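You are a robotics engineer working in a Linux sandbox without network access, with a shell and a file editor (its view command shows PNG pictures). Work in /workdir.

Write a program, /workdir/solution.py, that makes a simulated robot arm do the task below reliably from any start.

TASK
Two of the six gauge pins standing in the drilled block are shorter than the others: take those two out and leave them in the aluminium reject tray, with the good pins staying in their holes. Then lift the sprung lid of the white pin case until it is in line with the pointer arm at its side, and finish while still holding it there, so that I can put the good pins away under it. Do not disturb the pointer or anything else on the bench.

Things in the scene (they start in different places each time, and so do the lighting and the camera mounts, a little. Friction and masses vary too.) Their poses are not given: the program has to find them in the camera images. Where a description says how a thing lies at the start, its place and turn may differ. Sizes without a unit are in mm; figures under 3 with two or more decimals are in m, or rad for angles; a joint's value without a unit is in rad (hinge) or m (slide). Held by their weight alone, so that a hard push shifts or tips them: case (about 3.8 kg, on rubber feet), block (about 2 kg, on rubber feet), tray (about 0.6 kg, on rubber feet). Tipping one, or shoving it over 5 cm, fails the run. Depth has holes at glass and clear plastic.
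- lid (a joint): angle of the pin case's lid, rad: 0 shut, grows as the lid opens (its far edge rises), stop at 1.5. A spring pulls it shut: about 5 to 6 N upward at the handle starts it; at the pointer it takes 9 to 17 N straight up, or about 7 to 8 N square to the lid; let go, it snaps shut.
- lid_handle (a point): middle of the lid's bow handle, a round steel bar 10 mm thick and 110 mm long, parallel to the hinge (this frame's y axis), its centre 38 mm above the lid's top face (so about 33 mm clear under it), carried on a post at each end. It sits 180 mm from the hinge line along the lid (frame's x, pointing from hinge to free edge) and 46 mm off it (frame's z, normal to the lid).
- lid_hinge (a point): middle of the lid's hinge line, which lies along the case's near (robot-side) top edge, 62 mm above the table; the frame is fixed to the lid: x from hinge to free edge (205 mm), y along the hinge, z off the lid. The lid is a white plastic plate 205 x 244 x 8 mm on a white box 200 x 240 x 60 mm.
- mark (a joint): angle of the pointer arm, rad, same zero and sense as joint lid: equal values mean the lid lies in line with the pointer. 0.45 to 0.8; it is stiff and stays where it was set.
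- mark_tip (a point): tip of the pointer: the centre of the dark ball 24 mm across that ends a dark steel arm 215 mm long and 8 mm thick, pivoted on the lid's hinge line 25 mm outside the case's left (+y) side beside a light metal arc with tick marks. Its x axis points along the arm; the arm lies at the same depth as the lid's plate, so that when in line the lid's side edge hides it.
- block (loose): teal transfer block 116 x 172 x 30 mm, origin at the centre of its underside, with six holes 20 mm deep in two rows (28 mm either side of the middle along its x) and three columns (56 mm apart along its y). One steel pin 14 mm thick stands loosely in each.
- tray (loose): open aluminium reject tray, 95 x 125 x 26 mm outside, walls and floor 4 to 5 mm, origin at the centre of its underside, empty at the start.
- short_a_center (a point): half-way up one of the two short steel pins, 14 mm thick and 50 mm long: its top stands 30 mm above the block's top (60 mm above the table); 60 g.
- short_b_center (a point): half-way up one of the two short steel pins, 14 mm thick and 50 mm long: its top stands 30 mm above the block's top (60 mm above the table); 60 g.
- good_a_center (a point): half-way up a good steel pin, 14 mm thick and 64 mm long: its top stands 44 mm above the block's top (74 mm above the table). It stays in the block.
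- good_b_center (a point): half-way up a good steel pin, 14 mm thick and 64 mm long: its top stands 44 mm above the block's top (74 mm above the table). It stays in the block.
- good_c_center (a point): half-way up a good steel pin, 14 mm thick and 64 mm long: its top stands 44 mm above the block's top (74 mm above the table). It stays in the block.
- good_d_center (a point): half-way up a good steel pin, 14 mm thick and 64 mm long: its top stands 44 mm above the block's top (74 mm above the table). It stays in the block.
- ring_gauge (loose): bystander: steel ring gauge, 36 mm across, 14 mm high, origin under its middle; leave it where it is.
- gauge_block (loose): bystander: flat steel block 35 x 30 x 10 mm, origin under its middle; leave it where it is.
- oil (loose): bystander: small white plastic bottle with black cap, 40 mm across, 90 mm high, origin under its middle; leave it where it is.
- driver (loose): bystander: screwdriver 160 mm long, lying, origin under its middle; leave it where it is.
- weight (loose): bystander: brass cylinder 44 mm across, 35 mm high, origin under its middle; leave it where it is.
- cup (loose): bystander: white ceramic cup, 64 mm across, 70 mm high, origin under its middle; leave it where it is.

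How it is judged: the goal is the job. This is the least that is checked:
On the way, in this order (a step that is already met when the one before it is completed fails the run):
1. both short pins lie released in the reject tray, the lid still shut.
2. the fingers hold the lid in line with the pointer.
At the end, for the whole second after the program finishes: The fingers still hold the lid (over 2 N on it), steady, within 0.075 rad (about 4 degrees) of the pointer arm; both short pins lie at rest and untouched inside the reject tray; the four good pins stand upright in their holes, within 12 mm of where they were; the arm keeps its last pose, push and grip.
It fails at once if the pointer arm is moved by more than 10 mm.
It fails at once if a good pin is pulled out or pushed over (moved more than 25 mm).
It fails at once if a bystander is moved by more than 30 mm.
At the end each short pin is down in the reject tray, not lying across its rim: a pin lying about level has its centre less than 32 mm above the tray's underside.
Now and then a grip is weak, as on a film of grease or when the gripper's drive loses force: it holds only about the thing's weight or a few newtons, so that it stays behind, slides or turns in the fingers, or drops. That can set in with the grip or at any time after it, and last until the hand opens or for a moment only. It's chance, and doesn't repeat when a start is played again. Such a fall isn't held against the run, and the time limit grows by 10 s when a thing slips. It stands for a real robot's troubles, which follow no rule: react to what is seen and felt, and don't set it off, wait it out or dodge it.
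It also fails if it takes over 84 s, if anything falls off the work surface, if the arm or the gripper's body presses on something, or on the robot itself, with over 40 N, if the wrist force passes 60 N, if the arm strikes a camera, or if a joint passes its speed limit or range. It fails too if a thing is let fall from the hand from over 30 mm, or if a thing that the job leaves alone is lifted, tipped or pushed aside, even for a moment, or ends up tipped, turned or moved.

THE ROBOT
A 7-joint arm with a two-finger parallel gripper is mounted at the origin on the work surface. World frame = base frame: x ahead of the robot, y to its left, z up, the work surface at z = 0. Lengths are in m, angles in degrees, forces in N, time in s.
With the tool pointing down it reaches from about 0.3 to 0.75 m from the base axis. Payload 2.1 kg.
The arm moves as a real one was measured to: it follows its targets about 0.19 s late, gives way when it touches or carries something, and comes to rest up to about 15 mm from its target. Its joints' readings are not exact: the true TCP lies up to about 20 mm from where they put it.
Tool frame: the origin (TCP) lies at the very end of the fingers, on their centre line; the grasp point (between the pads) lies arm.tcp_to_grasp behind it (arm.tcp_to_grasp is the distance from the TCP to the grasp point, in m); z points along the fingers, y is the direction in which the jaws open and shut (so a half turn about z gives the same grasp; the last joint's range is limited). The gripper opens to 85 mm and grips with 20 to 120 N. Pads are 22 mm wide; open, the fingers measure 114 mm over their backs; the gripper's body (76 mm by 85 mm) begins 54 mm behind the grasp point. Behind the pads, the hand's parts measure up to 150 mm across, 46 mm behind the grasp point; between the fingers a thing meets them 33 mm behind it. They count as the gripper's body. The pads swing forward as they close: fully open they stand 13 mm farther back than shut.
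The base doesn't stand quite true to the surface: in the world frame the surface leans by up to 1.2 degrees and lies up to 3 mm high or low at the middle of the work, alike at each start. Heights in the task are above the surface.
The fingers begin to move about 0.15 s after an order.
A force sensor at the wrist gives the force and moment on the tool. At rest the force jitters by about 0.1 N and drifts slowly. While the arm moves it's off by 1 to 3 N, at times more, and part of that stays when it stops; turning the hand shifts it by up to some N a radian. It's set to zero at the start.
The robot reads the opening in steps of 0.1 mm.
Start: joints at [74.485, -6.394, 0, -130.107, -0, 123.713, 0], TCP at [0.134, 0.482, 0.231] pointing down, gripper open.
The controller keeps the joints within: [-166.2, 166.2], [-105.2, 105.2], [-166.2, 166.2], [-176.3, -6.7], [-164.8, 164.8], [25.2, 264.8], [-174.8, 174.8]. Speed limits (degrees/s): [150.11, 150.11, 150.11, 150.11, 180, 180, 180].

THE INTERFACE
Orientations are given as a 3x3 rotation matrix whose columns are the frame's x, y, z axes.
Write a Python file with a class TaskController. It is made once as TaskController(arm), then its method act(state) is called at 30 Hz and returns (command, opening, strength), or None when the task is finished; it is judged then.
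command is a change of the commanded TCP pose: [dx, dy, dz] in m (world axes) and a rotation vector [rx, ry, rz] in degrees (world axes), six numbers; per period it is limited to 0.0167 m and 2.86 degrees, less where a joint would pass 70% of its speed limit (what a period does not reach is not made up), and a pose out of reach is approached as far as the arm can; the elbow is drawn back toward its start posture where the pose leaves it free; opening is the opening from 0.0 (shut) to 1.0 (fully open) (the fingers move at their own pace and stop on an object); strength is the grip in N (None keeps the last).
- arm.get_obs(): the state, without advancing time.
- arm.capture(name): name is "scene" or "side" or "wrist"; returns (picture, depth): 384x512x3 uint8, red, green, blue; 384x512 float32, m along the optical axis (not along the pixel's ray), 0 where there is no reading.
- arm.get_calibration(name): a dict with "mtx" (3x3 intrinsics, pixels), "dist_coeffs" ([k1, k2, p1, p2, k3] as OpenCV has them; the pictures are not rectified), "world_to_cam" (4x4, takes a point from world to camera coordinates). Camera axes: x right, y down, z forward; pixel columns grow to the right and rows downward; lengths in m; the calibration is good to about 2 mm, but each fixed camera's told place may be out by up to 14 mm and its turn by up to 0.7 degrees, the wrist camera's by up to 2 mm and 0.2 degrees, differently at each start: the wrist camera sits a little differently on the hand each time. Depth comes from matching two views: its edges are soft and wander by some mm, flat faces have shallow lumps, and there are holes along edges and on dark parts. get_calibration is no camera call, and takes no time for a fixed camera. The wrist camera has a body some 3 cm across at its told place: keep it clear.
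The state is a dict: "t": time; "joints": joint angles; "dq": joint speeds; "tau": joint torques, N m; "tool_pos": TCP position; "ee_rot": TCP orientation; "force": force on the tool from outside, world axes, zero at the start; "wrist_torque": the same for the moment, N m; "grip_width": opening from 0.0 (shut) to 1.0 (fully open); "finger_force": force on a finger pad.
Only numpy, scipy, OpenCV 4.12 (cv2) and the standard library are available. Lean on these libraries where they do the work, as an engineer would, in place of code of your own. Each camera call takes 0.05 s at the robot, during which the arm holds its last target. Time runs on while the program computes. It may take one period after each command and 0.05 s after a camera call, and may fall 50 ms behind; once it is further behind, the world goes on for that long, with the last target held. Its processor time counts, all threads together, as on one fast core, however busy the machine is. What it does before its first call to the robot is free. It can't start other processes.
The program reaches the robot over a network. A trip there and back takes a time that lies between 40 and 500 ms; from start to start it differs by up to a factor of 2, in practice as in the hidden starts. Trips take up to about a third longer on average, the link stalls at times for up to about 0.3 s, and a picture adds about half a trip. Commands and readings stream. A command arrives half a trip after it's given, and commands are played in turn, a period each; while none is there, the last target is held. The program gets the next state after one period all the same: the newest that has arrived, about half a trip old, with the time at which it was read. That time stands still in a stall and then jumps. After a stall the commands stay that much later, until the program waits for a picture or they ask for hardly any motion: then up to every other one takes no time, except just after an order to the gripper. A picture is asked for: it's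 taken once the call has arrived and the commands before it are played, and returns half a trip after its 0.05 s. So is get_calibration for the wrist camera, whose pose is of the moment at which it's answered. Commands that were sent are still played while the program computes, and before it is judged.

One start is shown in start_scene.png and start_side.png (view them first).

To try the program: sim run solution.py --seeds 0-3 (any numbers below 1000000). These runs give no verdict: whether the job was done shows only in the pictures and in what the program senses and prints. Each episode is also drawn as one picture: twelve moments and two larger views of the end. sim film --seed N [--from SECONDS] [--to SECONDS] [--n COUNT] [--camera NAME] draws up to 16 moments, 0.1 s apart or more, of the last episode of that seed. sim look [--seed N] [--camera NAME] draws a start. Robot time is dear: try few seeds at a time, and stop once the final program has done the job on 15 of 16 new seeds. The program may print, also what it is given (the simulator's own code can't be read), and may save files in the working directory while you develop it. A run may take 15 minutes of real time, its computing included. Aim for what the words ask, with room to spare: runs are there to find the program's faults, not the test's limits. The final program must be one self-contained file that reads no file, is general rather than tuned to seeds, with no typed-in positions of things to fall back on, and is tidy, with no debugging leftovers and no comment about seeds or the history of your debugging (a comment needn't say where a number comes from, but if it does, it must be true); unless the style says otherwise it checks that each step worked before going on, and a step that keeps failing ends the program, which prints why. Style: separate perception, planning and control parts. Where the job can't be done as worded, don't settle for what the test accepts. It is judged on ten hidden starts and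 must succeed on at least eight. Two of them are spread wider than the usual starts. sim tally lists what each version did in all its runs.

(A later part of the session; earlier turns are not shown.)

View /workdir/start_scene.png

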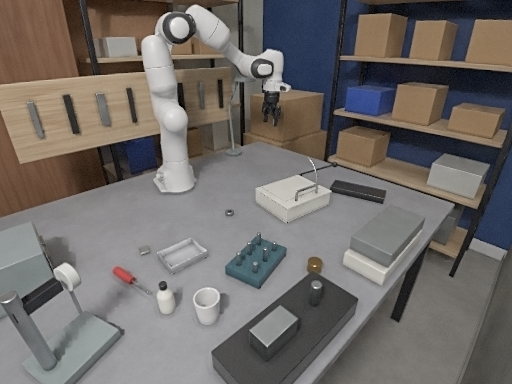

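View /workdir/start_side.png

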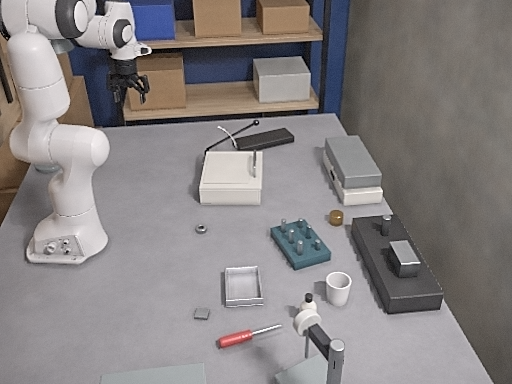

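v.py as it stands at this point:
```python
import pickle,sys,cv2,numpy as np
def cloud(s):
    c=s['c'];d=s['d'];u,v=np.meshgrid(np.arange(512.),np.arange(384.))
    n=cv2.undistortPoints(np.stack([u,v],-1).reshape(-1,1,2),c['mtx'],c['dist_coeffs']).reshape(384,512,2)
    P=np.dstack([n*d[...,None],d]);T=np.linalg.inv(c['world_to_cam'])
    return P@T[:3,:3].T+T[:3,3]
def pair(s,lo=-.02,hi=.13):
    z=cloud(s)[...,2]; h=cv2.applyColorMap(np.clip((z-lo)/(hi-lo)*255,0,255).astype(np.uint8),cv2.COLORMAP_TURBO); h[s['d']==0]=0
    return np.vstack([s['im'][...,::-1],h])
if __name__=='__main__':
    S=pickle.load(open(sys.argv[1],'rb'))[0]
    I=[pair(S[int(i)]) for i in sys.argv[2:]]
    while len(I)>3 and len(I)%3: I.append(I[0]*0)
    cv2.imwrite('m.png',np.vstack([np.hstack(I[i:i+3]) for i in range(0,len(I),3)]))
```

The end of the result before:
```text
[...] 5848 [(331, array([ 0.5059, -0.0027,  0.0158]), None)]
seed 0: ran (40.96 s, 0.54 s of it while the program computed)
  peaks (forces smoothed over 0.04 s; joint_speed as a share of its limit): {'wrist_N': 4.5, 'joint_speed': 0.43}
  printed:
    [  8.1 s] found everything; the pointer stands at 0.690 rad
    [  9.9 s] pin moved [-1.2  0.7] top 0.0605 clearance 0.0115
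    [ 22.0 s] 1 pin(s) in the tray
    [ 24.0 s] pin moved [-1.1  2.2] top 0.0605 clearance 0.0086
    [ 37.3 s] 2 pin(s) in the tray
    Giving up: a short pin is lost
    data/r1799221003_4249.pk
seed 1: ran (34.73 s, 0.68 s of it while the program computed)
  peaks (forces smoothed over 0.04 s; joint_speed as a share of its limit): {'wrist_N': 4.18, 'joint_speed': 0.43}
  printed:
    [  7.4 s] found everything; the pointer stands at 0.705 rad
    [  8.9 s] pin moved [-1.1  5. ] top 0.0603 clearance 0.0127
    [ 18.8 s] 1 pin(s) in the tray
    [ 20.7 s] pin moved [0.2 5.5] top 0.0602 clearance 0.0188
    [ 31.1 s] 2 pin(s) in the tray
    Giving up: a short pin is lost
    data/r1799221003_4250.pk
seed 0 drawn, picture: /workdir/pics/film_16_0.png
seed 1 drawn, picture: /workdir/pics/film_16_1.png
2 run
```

```bash
cd /workdir; python3 v.py data/r*4249.pk 3 4 5 6 7 9; cat > lg.py <<'E'
import pickle,sys,numpy as np
from scipy.spatial.transform import Rotation as R
np.set_printoptions(precision=1,suppress=True,linewidth=170,formatter={'float':lambda x:f'{x:6.1f}'})
L=pickle.load(open(sys.argv[1],'rb'))[1];a,b=map(float,sys.argv[2:4]);k=int(sys.argv[4]) if len(sys.argv)>4 else 4
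for st,p,tr,rot,op in [l for l in L if a<=l[0]['t']<=b][::k]:
    print(f"{st['t']:5.2f} ref",p*1000,'err',(st['tool_pos']-p)*1000,'trim',tr*1000,'F',st['force'],'rot',np.degrees(R.from_matrix(st['ee_rot']@rot.T).as_rotvec()),f"w {st['grip_width']*85:.1f} ff {st['finger_force']:.1f}")
E
python3 lg.py data/r*4249.pk 9 22 5
```

View /workdir/m.png

```text
 9.03 ref [ 535.1  -10.1  116.2] err [   7.5    8.2   55.0] trim [  -5.8    2.6    3.4] F [   0.6   -0.8    1.2] rot [  -0.5   -0.4  -15.8] w 35.9 ff 0.0
 9.18 ref [ 535.0  -10.2  115.5] err [  -1.4    2.0   21.1] trim [  -5.8    2.6    3.4] F [   0.3   -0.9   -0.9] rot [  -0.8    0.2   -6.6] w 35.9 ff 0.0
 9.36 ref [ 535.0  -10.2  115.5] err [  -6.3   -1.3    2.7] trim [  -3.5    3.1    2.8] F [   0.4   -0.0   -1.0] rot [  -0.9    0.8   -1.7] w 35.9 ff 0.0
 9.52 ref [ 535.0  -10.2  115.5] err [  -5.8   -0.3    2.0] trim [  -1.2    3.4    2.1] F [   0.3   -0.2   -0.0] rot [  -0.9    0.8   -0.7] w 35.9 ff 0.0
 9.69 ref [ 535.0  -10.2  115.5] err [  -5.2    1.3    2.3] trim [   0.8    3.2    1.3] F [   0.5   -0.2    0.1] rot [  -0.9    0.7   -0.3] w 35.9 ff 0.0
 9.86 ref [ 535.0  -10.2  115.5] err [  -4.2    1.7    3.0] trim [   2.5    2.6    0.3] F [   0.2   -0.3    0.0] rot [  -0.8    0.6   -0.3] w 35.9 ff 0.0
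10.20 ref [ 534.9  -10.1  103.3] err [  -2.2    0.6   16.0] trim [   3.5    2.2   -1.1] F [   0.4   -0.2    0.1] rot [  -0.8    0.5   -0.3] w 35.9 ff 0.0
10.37 ref [ 534.9  -10.0   88.0] err [  -1.2    0.4   29.5] trim [   4.2    2.0   -1.9] F [   0.2   -0.5    0.6] rot [  -0.9    0.5   -0.3] w 35.9 ff 0.0
10.53 ref [ 534.8  -10.0   87.3] err [   1.6    0.3   18.7] trim [   4.0    1.8   -1.9] F [   0.8   -0.4    0.8] rot [  -0.9    0.2   -0.2] w 35.9 ff 0.0
10.70 ref [ 534.8  -10.0   87.3] err [   1.6   -0.1    3.1] trim [   3.4    1.8   -1.9] F [   1.1   -0.4    0.0] rot [  -0.9    0.5   -0.2] w 35.9 ff 0.0
10.86 ref [ 534.8  -10.0   87.3] err [   0.9   -0.3   -1.7] trim [   3.0    1.9   -1.6] F [   0.4   -0.2   -0.1] rot [  -0.9    0.7   -0.2] w 35.9 ff 0.0
11.03 ref [ 535.1  -10.1   82.8] err [   0.9   -0.2    2.9] trim [   2.6    2.0   -1.0] F [   0.4   -0.1    0.3] rot [  -0.9    0.7   -0.2] w 35.9 ff 0.0
11.19 ref [ 535.5  -10.3   72.3] err [   0.5    0.2   13.4] trim [   2.2    2.0   -0.6] F [   0.3   -0.1    0.0] rot [  -0.8    0.6   -0.2] w 35.9 ff 0.0
11.36 ref [ 536.1  -10.4   60.0] err [   0.9    0.6   24.5] trim [   1.6    2.0   -0.6] F [   0.2   -0.3    0.5] rot [  -0.8    0.5   -0.2] w 35.9 ff 0.0
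11.53 ref [ 536.6  -10.6   50.3] err [   1.5    0.6   26.1] trim [   0.7    1.9   -0.6] F [   0.3   -0.3    0.0] rot [  -0.8    0.3   -0.2] w 35.9 ff 0.0
11.69 ref [ 536.7  -10.6   47.4] err [   1.2    0.3   16.0] trim [  -0.2    1.9   -0.7] F [   0.3   -0.8    0.6] rot [  -0.8    0.4   -0.2] w 35.9 ff 0.0
11.86 ref [ 536.7  -10.6   47.4] err [   0.4    0.0    5.1] trim [  -0.6    1.9   -0.7] F [   0.1   -0.4   -0.0] rot [  -0.8    0.6   -0.2] w 35.9 ff 0.0
12.03 ref [ 536.7  -10.6   47.4] err [  -0.2   -0.0    1.3] trim [  -0.6    1.9   -0.9] F [   0.4   -0.4   -0.3] rot [  -0.8    0.7   -0.2] w 35.9 ff 0.0
12.20 ref [ 536.7  -10.6   47.4] err [  -0.0    0.1    1.3] trim [  -0.6    1.9   -0.9] F [   0.6   -0.2    0.2] rot [  -0.8    0.6   -0.2] w 35.9 ff 0.0
12.37 ref [ 536.7  -10.6   47.4] err [   0.0    0.2    1.3] trim [  -0.6    1.9   -0.9] F [   0.6   -0.1    0.0] rot [  -0.7    0.6   -0.2] w 21.5 ff 0.0
12.53 ref [ 536.7  -10.6   47.7] err [  -0.2    1.0    0.8] trim [  -0.6    1.9   -0.9] F [  -1.6    0.7    4.0] rot [  -0.7    0.7   -0.1] w 12.3 ff 39.5
12.69 ref [ 536.2  -10.5   58.3] err [   0.3    0.8   -9.8] trim [  -0.6    1.9   -0.9] F [  -1.5    0.2    4.1] rot [  -0.7    0.7   -0.2] w 12.3 ff 39.5
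12.87 ref [ 535.2  -10.2   79.1] err [   1.4    0.5  -30.3] trim [  -0.6    1.9   -0.9] F [  -1.3    0.1   -0.6] rot [  -0.6    0.6   -0.2] w 12.3 ff 39.1
13.03 ref [ 534.1   -9.8  103.7] err [   2.9    0.5  -51.8] trim [  -0.6    1.9   -0.9] F [  -1.9   -0.3   -2.7] rot [  -0.6    0.5   -0.2] w 12.3 ff 38.9
13.20 ref [ 533.1   -9.5  125.7] err [   3.8    0.1  -57.7] trim [  -0.6    1.9   -0.9] F [  -1.5   -0.4   -2.1] rot [  -0.5    0.5   -0.2] w 12.3 ff 39.0
13.37 ref [ 532.5   -9.3  138.9] err [   8.0    0.4  -41.4] trim [  -0.6    1.9   -0.9] F [   0.8    0.2   -0.9] rot [  -0.4   -0.3   -0.3] w 12.3 ff 39.1
13.53 ref [ 532.4   -9.2  140.2] err [   8.0    1.3  -16.2] trim [  -0.6    1.9   -0.9] F [   0.3    0.8   -0.4] rot [  -0.3   -0.8   -0.3] w 12.3 ff 39.1
13.70 ref [ 531.6  -10.1  140.2] err [   7.9    2.6   -3.0] trim [  -2.7    1.4   -1.0] F [   0.4   -0.2    0.1] rot [  -0.3   -1.0    0.6] w 12.3 ff 39.1
13.86 ref [ 528.6  -13.5  140.2] err [  10.6    5.8   -1.8] trim [  -5.3    0.8   -0.5] F [   0.4    0.0   -0.6] rot [  -0.5   -0.9    4.2] w 12.3 ff 39.1
14.03 ref [ 523.6  -19.1  140.1] err [  13.5    8.6   -3.4] trim [  -6.4    1.8    0.5] F [   0.3    0.3   -0.2] rot [  -0.7   -0.6    9.3] w 12.3 ff 39.1
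14.20 ref [ 517.0  -26.6  140.0] err [  15.7   11.8   -5.2] trim [  -7.6    2.8    2.2] F [   0.7    0.1   -0.7] rot [  -0.9   -0.1   13.5] w 12.3 ff 39.0
14.37 ref [ 508.9  -35.7  139.9] err [  17.6   16.4   -4.6] trim [  -8.5    3.5    4.1] F [   0.5   -0.1   -0.6] rot [  -1.0    0.1   16.9] w 12.3 ff 39.0
14.53 ref [ 499.8  -46.0  139.8] err [  18.9   20.0   -2.5] trim [  -8.8    3.9    5.5] F [   1.2    0.2   -0.2] rot [  -1.1    0.3   19.7] w 12.3 ff 39.0
14.69 ref [ 489.9  -57.2  139.7] err [  20.1   22.7   -0.4] trim [  -8.9    3.9    6.0] F [   0.9   -0.5   -0.5] rot [  -1.1    0.4   22.3] w 12.3 ff 39.0
14.86 ref [ 479.4  -69.0  139.6] err [  20.2   24.0    1.2] trim [  -8.8    3.8    5.8] F [   0.2   -1.1   -1.2] rot [  -1.1    0.6   23.7] w 12.3 ff 39.0
15.03 ref [ 468.8  -81.0  139.4] err [  19.2   24.0    1.9] trim [  -8.4    3.5    5.3] F [   0.6   -1.3   -0.5] rot [  -0.9    0.8   23.9] w 12.3 ff 39.0
15.20 ref [ 458.2  -92.9  139.3] err [  18.3   24.0    1.8] trim [  -7.9    3.0    4.7] F [   1.0   -1.5   -0.7] rot [  -0.7    1.0   24.1] w 12.3 ff 39.0
15.36 ref [ 448.1 -104.4  139.1] err [  17.7   23.9    1.5] trim [  -7.2    2.4    4.2] F [   1.1   -1.9   -0.9] rot [  -0.5    1.2   24.2] w 12.3 ff 39.0
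15.53 ref [ 438.6 -115.1  139.0] err [  15.6   21.6    1.1] trim [  -6.5    1.8    3.8] F [   0.2   -1.8   -0.7] rot [  -0.3    1.4   22.4] w 12.3 ff 39.0
15.70 ref [ 430.1 -124.7  138.9] err [  13.9   19.0    0.8] trim [  -5.8    1.2    3.6] F [   0.4   -1.7   -0.3] rot [  -0.1    1.5   20.6] w 12.3 ff 39.0
15.87 ref [ 422.8 -132.9  138.8] err [  12.0   15.6    0.6] trim [  -5.3    0.7    3.4] F [   0.8   -1.2   -1.0] rot [   0.0    1.4   18.1] w 12.3 ff 39.0
16.03 ref [ 417.1 -139.3  138.7] err [   9.5   11.7    0.4] trim [  -5.0    0.5    3.3] F [   0.6   -2.1   -0.2] rot [   0.2    1.4   15.1] w 12.3 ff 39.0
16.20 ref [ 413.3 -143.6  138.7] err [   6.4    7.6    0.2] trim [  -4.9    0.4    3.2] F [  -0.2   -2.4   -1.1] rot [   0.3    1.3   11.4] w 12.3 ff 39.0
16.37 ref [ 411.6 -145.5  138.7] err [   2.8    3.5    0.2] trim [  -4.9    0.4    3.1] F [  -0.2   -2.7   -0.5] rot [   0.4    1.3    7.0] w 12.3 ff 39.0
16.53 ref [ 412.0 -145.8  128.8] err [  -1.1    0.2   10.1] trim [  -4.8    0.3    3.1] F [  -0.6   -1.7   -0.3] rot [   0.5    1.2    3.0] w 12.3 ff 39.0
16.70 ref [ 413.2 -146.5  101.0] err [  -3.4   -0.4   37.4] trim [  -4.5    0.3    3.0] F [  -0.4   -1.7   -0.2] rot [   0.5    1.0    1.5] w 12.3 ff 39.0
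16.87 ref [ 414.2 -147.1   78.0] err [  -4.6    0.2   52.1] trim [  -3.9    0.7    3.0] F [   0.1   -2.1    0.7] rot [   0.2    0.2    1.1] w 12.3 ff 39.0
17.03 ref [ 414.3 -147.1   75.3] err [  -5.8    0.6   31.1] trim [  -3.9    0.7    3.0] F [  -0.8   -2.1    0.6] rot [   0.0   -0.1    1.1] w 12.3 ff 39.0
17.20 ref [ 414.3 -147.1   75.3] err [  -7.3    1.0    8.2] trim [  -2.1    0.5    3.1] F [   0.0   -2.3   -1.6] rot [   0.1    0.5    1.1] w 12.3 ff 39.0
17.36 ref [ 414.3 -147.1   75.3] err [  -8.7    1.4    0.6] trim [   0.9    0.1    2.6] F [  -0.6   -2.1   -1.0] rot [   0.2    0.9    1.1] w 12.3 ff 39.0
17.53 ref [ 414.3 -147.1   75.3] err [  -5.8    0.9    2.2] trim [   3.6   -0.4    2.1] F [  -0.3   -1.7   -1.3] rot [   0.1    0.6    1.1] w 12.3 ff 39.0
17.70 ref [ 414.4 -147.2   72.7] err [  -2.4    0.4    6.7] trim [   4.9   -0.6    0.8] F [  -0.7   -1.8   -0.5] rot [   0.0    0.3    1.1] w 12.3 ff 39.0
17.87 ref [ 414.7 -147.4   66.4] err [  -0.7    0.3   12.7] trim [   5.3   -0.6   -0.4] F [  -0.3   -1.7   -0.3] rot [   0.0    0.3    1.1] w 12.3 ff 39.0
18.03 ref [ 415.0 -147.6   58.1] err [  -0.4    0.4   17.2] trim [   5.2   -0.6   -0.4] F [  -0.4   -1.9   -0.0] rot [   0.0    0.4    1.1] w 12.3 ff 39.0
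18.19 ref [ 415.4 -147.8   49.7] err [  -0.5    0.4   18.7] trim [   5.1   -0.6   -0.4] F [  -0.8   -2.5   -0.5] rot [   0.0    0.4    1.1] w 12.3 ff 39.0
18.37 ref [ 415.7 -148.0   42.8] err [  -0.8    0.4   16.2] trim [   5.1   -0.5   -0.4] F [  -0.3   -2.1    0.2] rot [   0.0    0.5    1.1] w 12.3 ff 39.0
18.53 ref [ 415.8 -148.0   39.4] err [  -0.9    0.3   11.1] trim [   5.2   -0.5   -0.4] F [  -0.5   -1.9   -0.1] rot [   0.0    0.5    1.1] w 12.3 ff 39.0
18.70 ref [ 415.8 -148.0   39.3] err [  -0.6    0.1    4.6] trim [   5.4   -0.5   -0.4] F [  -0.1   -2.0   -0.7] rot [   0.0    0.6    1.1] w 12.3 ff 39.0
18.87 ref [ 415.8 -148.0   39.3] err [  -0.1   -0.1    1.3] trim [   5.4   -0.5   -0.5] F [  -0.3   -1.7   -0.6] rot [   0.1    0.7    1.1] w 12.3 ff 39.0
19.02 ref [ 415.8 -148.0   39.3] err [   0.6   -0.3    1.0] trim [   5.4   -0.5   -0.5] F [  -0.3   -2.1   -0.6] rot [   0.1    0.7    1.1] w 12.3 ff 39.0
19.20 ref [ 415.8 -148.0   39.3] err [   1.1   -0.4    1.3] trim [   5.4   -0.5   -0.5] F [  -0.3   -2.0    0.3] rot [   0.0    0.7    1.1] w 21.8 ff 0.0
19.37 ref [ 415.8 -148.0   39.3] err [   1.6   -0.5    1.6] trim [   5.4   -0.5   -0.5] F [  -0.5   -1.9   -0.0] rot [   0.0    0.6    1.1] w 30.0 ff 0.0
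19.53 ref [ 415.2 -147.8   52.9] err [   2.3   -0.8  -12.0] trim [   4.8   -0.3   -1.1] F [  -0.4   -1.8   -0.0] rot [   0.0    0.6    1.1] w 30.0 ff 0.0
19.70 ref [ 414.0 -147.5   78.2] err [   4.2   -1.3  -36.8] trim [   4.1   -0.1   -1.5] F [  -0.5   -1.9   -0.6] rot [   0.0    0.6    1.1] w 30.0 ff 0.0
19.87 ref [ 413.4 -147.3   91.8] err [   8.6   -2.8  -42.5] trim [   2.8    0.3   -1.6] F [  -0.8   -2.6   -1.4] rot [  -0.2    0.0    1.1] w 30.0 ff 0.0
20.03 ref [ 414.1 -146.6   93.7] err [   9.3   -3.9  -24.1] trim [   1.5    0.8   -1.6] F [  -0.5   -2.1   -0.0] rot [  -0.1   -0.2   -1.1] w 30.0 ff 0.0
20.20 ref [ 415.9 -144.8   99.1] err [   9.2   -5.7  -12.3] trim [  -2.4    1.9   -1.5] F [  -0.4   -2.3    1.0] rot [   0.0   -0.8   -7.0] w 30.0 ff 0.0
20.37 ref [ 418.7 -142.0  107.1] err [   6.1   -6.3  -15.4] trim [  -6.5    2.8   -0.4] F [  -0.4   -2.3    0.4] rot [   0.3   -1.0  -13.4] w 30.0 ff 0.0
20.53 ref [ 422.1 -138.6  117.1] err [   0.3   -7.4  -22.4] trim [  -9.7    3.2    0.5] F [  -0.3   -2.0   -0.1] rot [   0.5   -0.8  -18.2] w 30.0 ff 0.0
20.70 ref [ 425.9 -134.9  128.2] err [  -4.8   -9.2  -25.2] trim [ -11.5    3.5    1.1] F [   0.5   -2.1   -1.0] rot [   0.7   -0.7  -21.5] w 30.0 ff 0.0
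20.86 ref [ 429.9 -131.0  139.6] err [  -8.6   -8.7  -25.8] trim [ -12.1    3.7    1.2] F [   0.3   -2.3    0.1] rot [   0.7   -0.8  -23.6] w 30.0 ff 0.0
21.02 ref [ 433.7 -127.2  150.7] err [ -11.9   -6.4  -25.0] trim [ -11.4    3.2    1.1] F [  -0.3   -1.5   -0.0] rot [   0.7   -0.9  -23.7] w 30.0 ff 0.0
21.20 ref [ 437.1 -123.8  160.6] err [ -13.0   -4.6  -22.4] trim [  -9.7    2.0    0.9] F [   0.6   -1.8    0.7] rot [   0.6   -1.0  -21.7] w 30.0 ff 0.0
21.37 ref [ 439.9 -121.1  168.7] err [ -11.4   -4.0  -18.9] trim [  -7.9    1.0    0.7] F [   0.3   -1.3    0.4] rot [   0.5   -1.0  -18.7] w 30.0 ff 0.0
21.53 ref [ 441.7 -119.3  174.1] err [  -8.1   -3.6  -14.5] trim [  -6.5    0.2    0.5] F [  -0.2   -0.8    0.5] rot [   0.4   -1.1  -14.2] w 30.0 ff 0.0
21.69 ref [ 442.4 -118.6  176.0] err [  -4.5   -2.7   -9.4] trim [  -5.9   -0.1    0.4] F [   0.3   -0.8    0.5] rot [   0.1   -1.0   -8.5] w 30.0 ff 0.0
21.87 ref [ 442.4 -118.6  176.0] err [  -1.2   -1.7   -4.8] trim [  -5.8   -0.2    0.4] F [   1.1   -0.9    0.8] rot [  -0.1   -0.9   -3.0] w 30.0 ff 0.0
```

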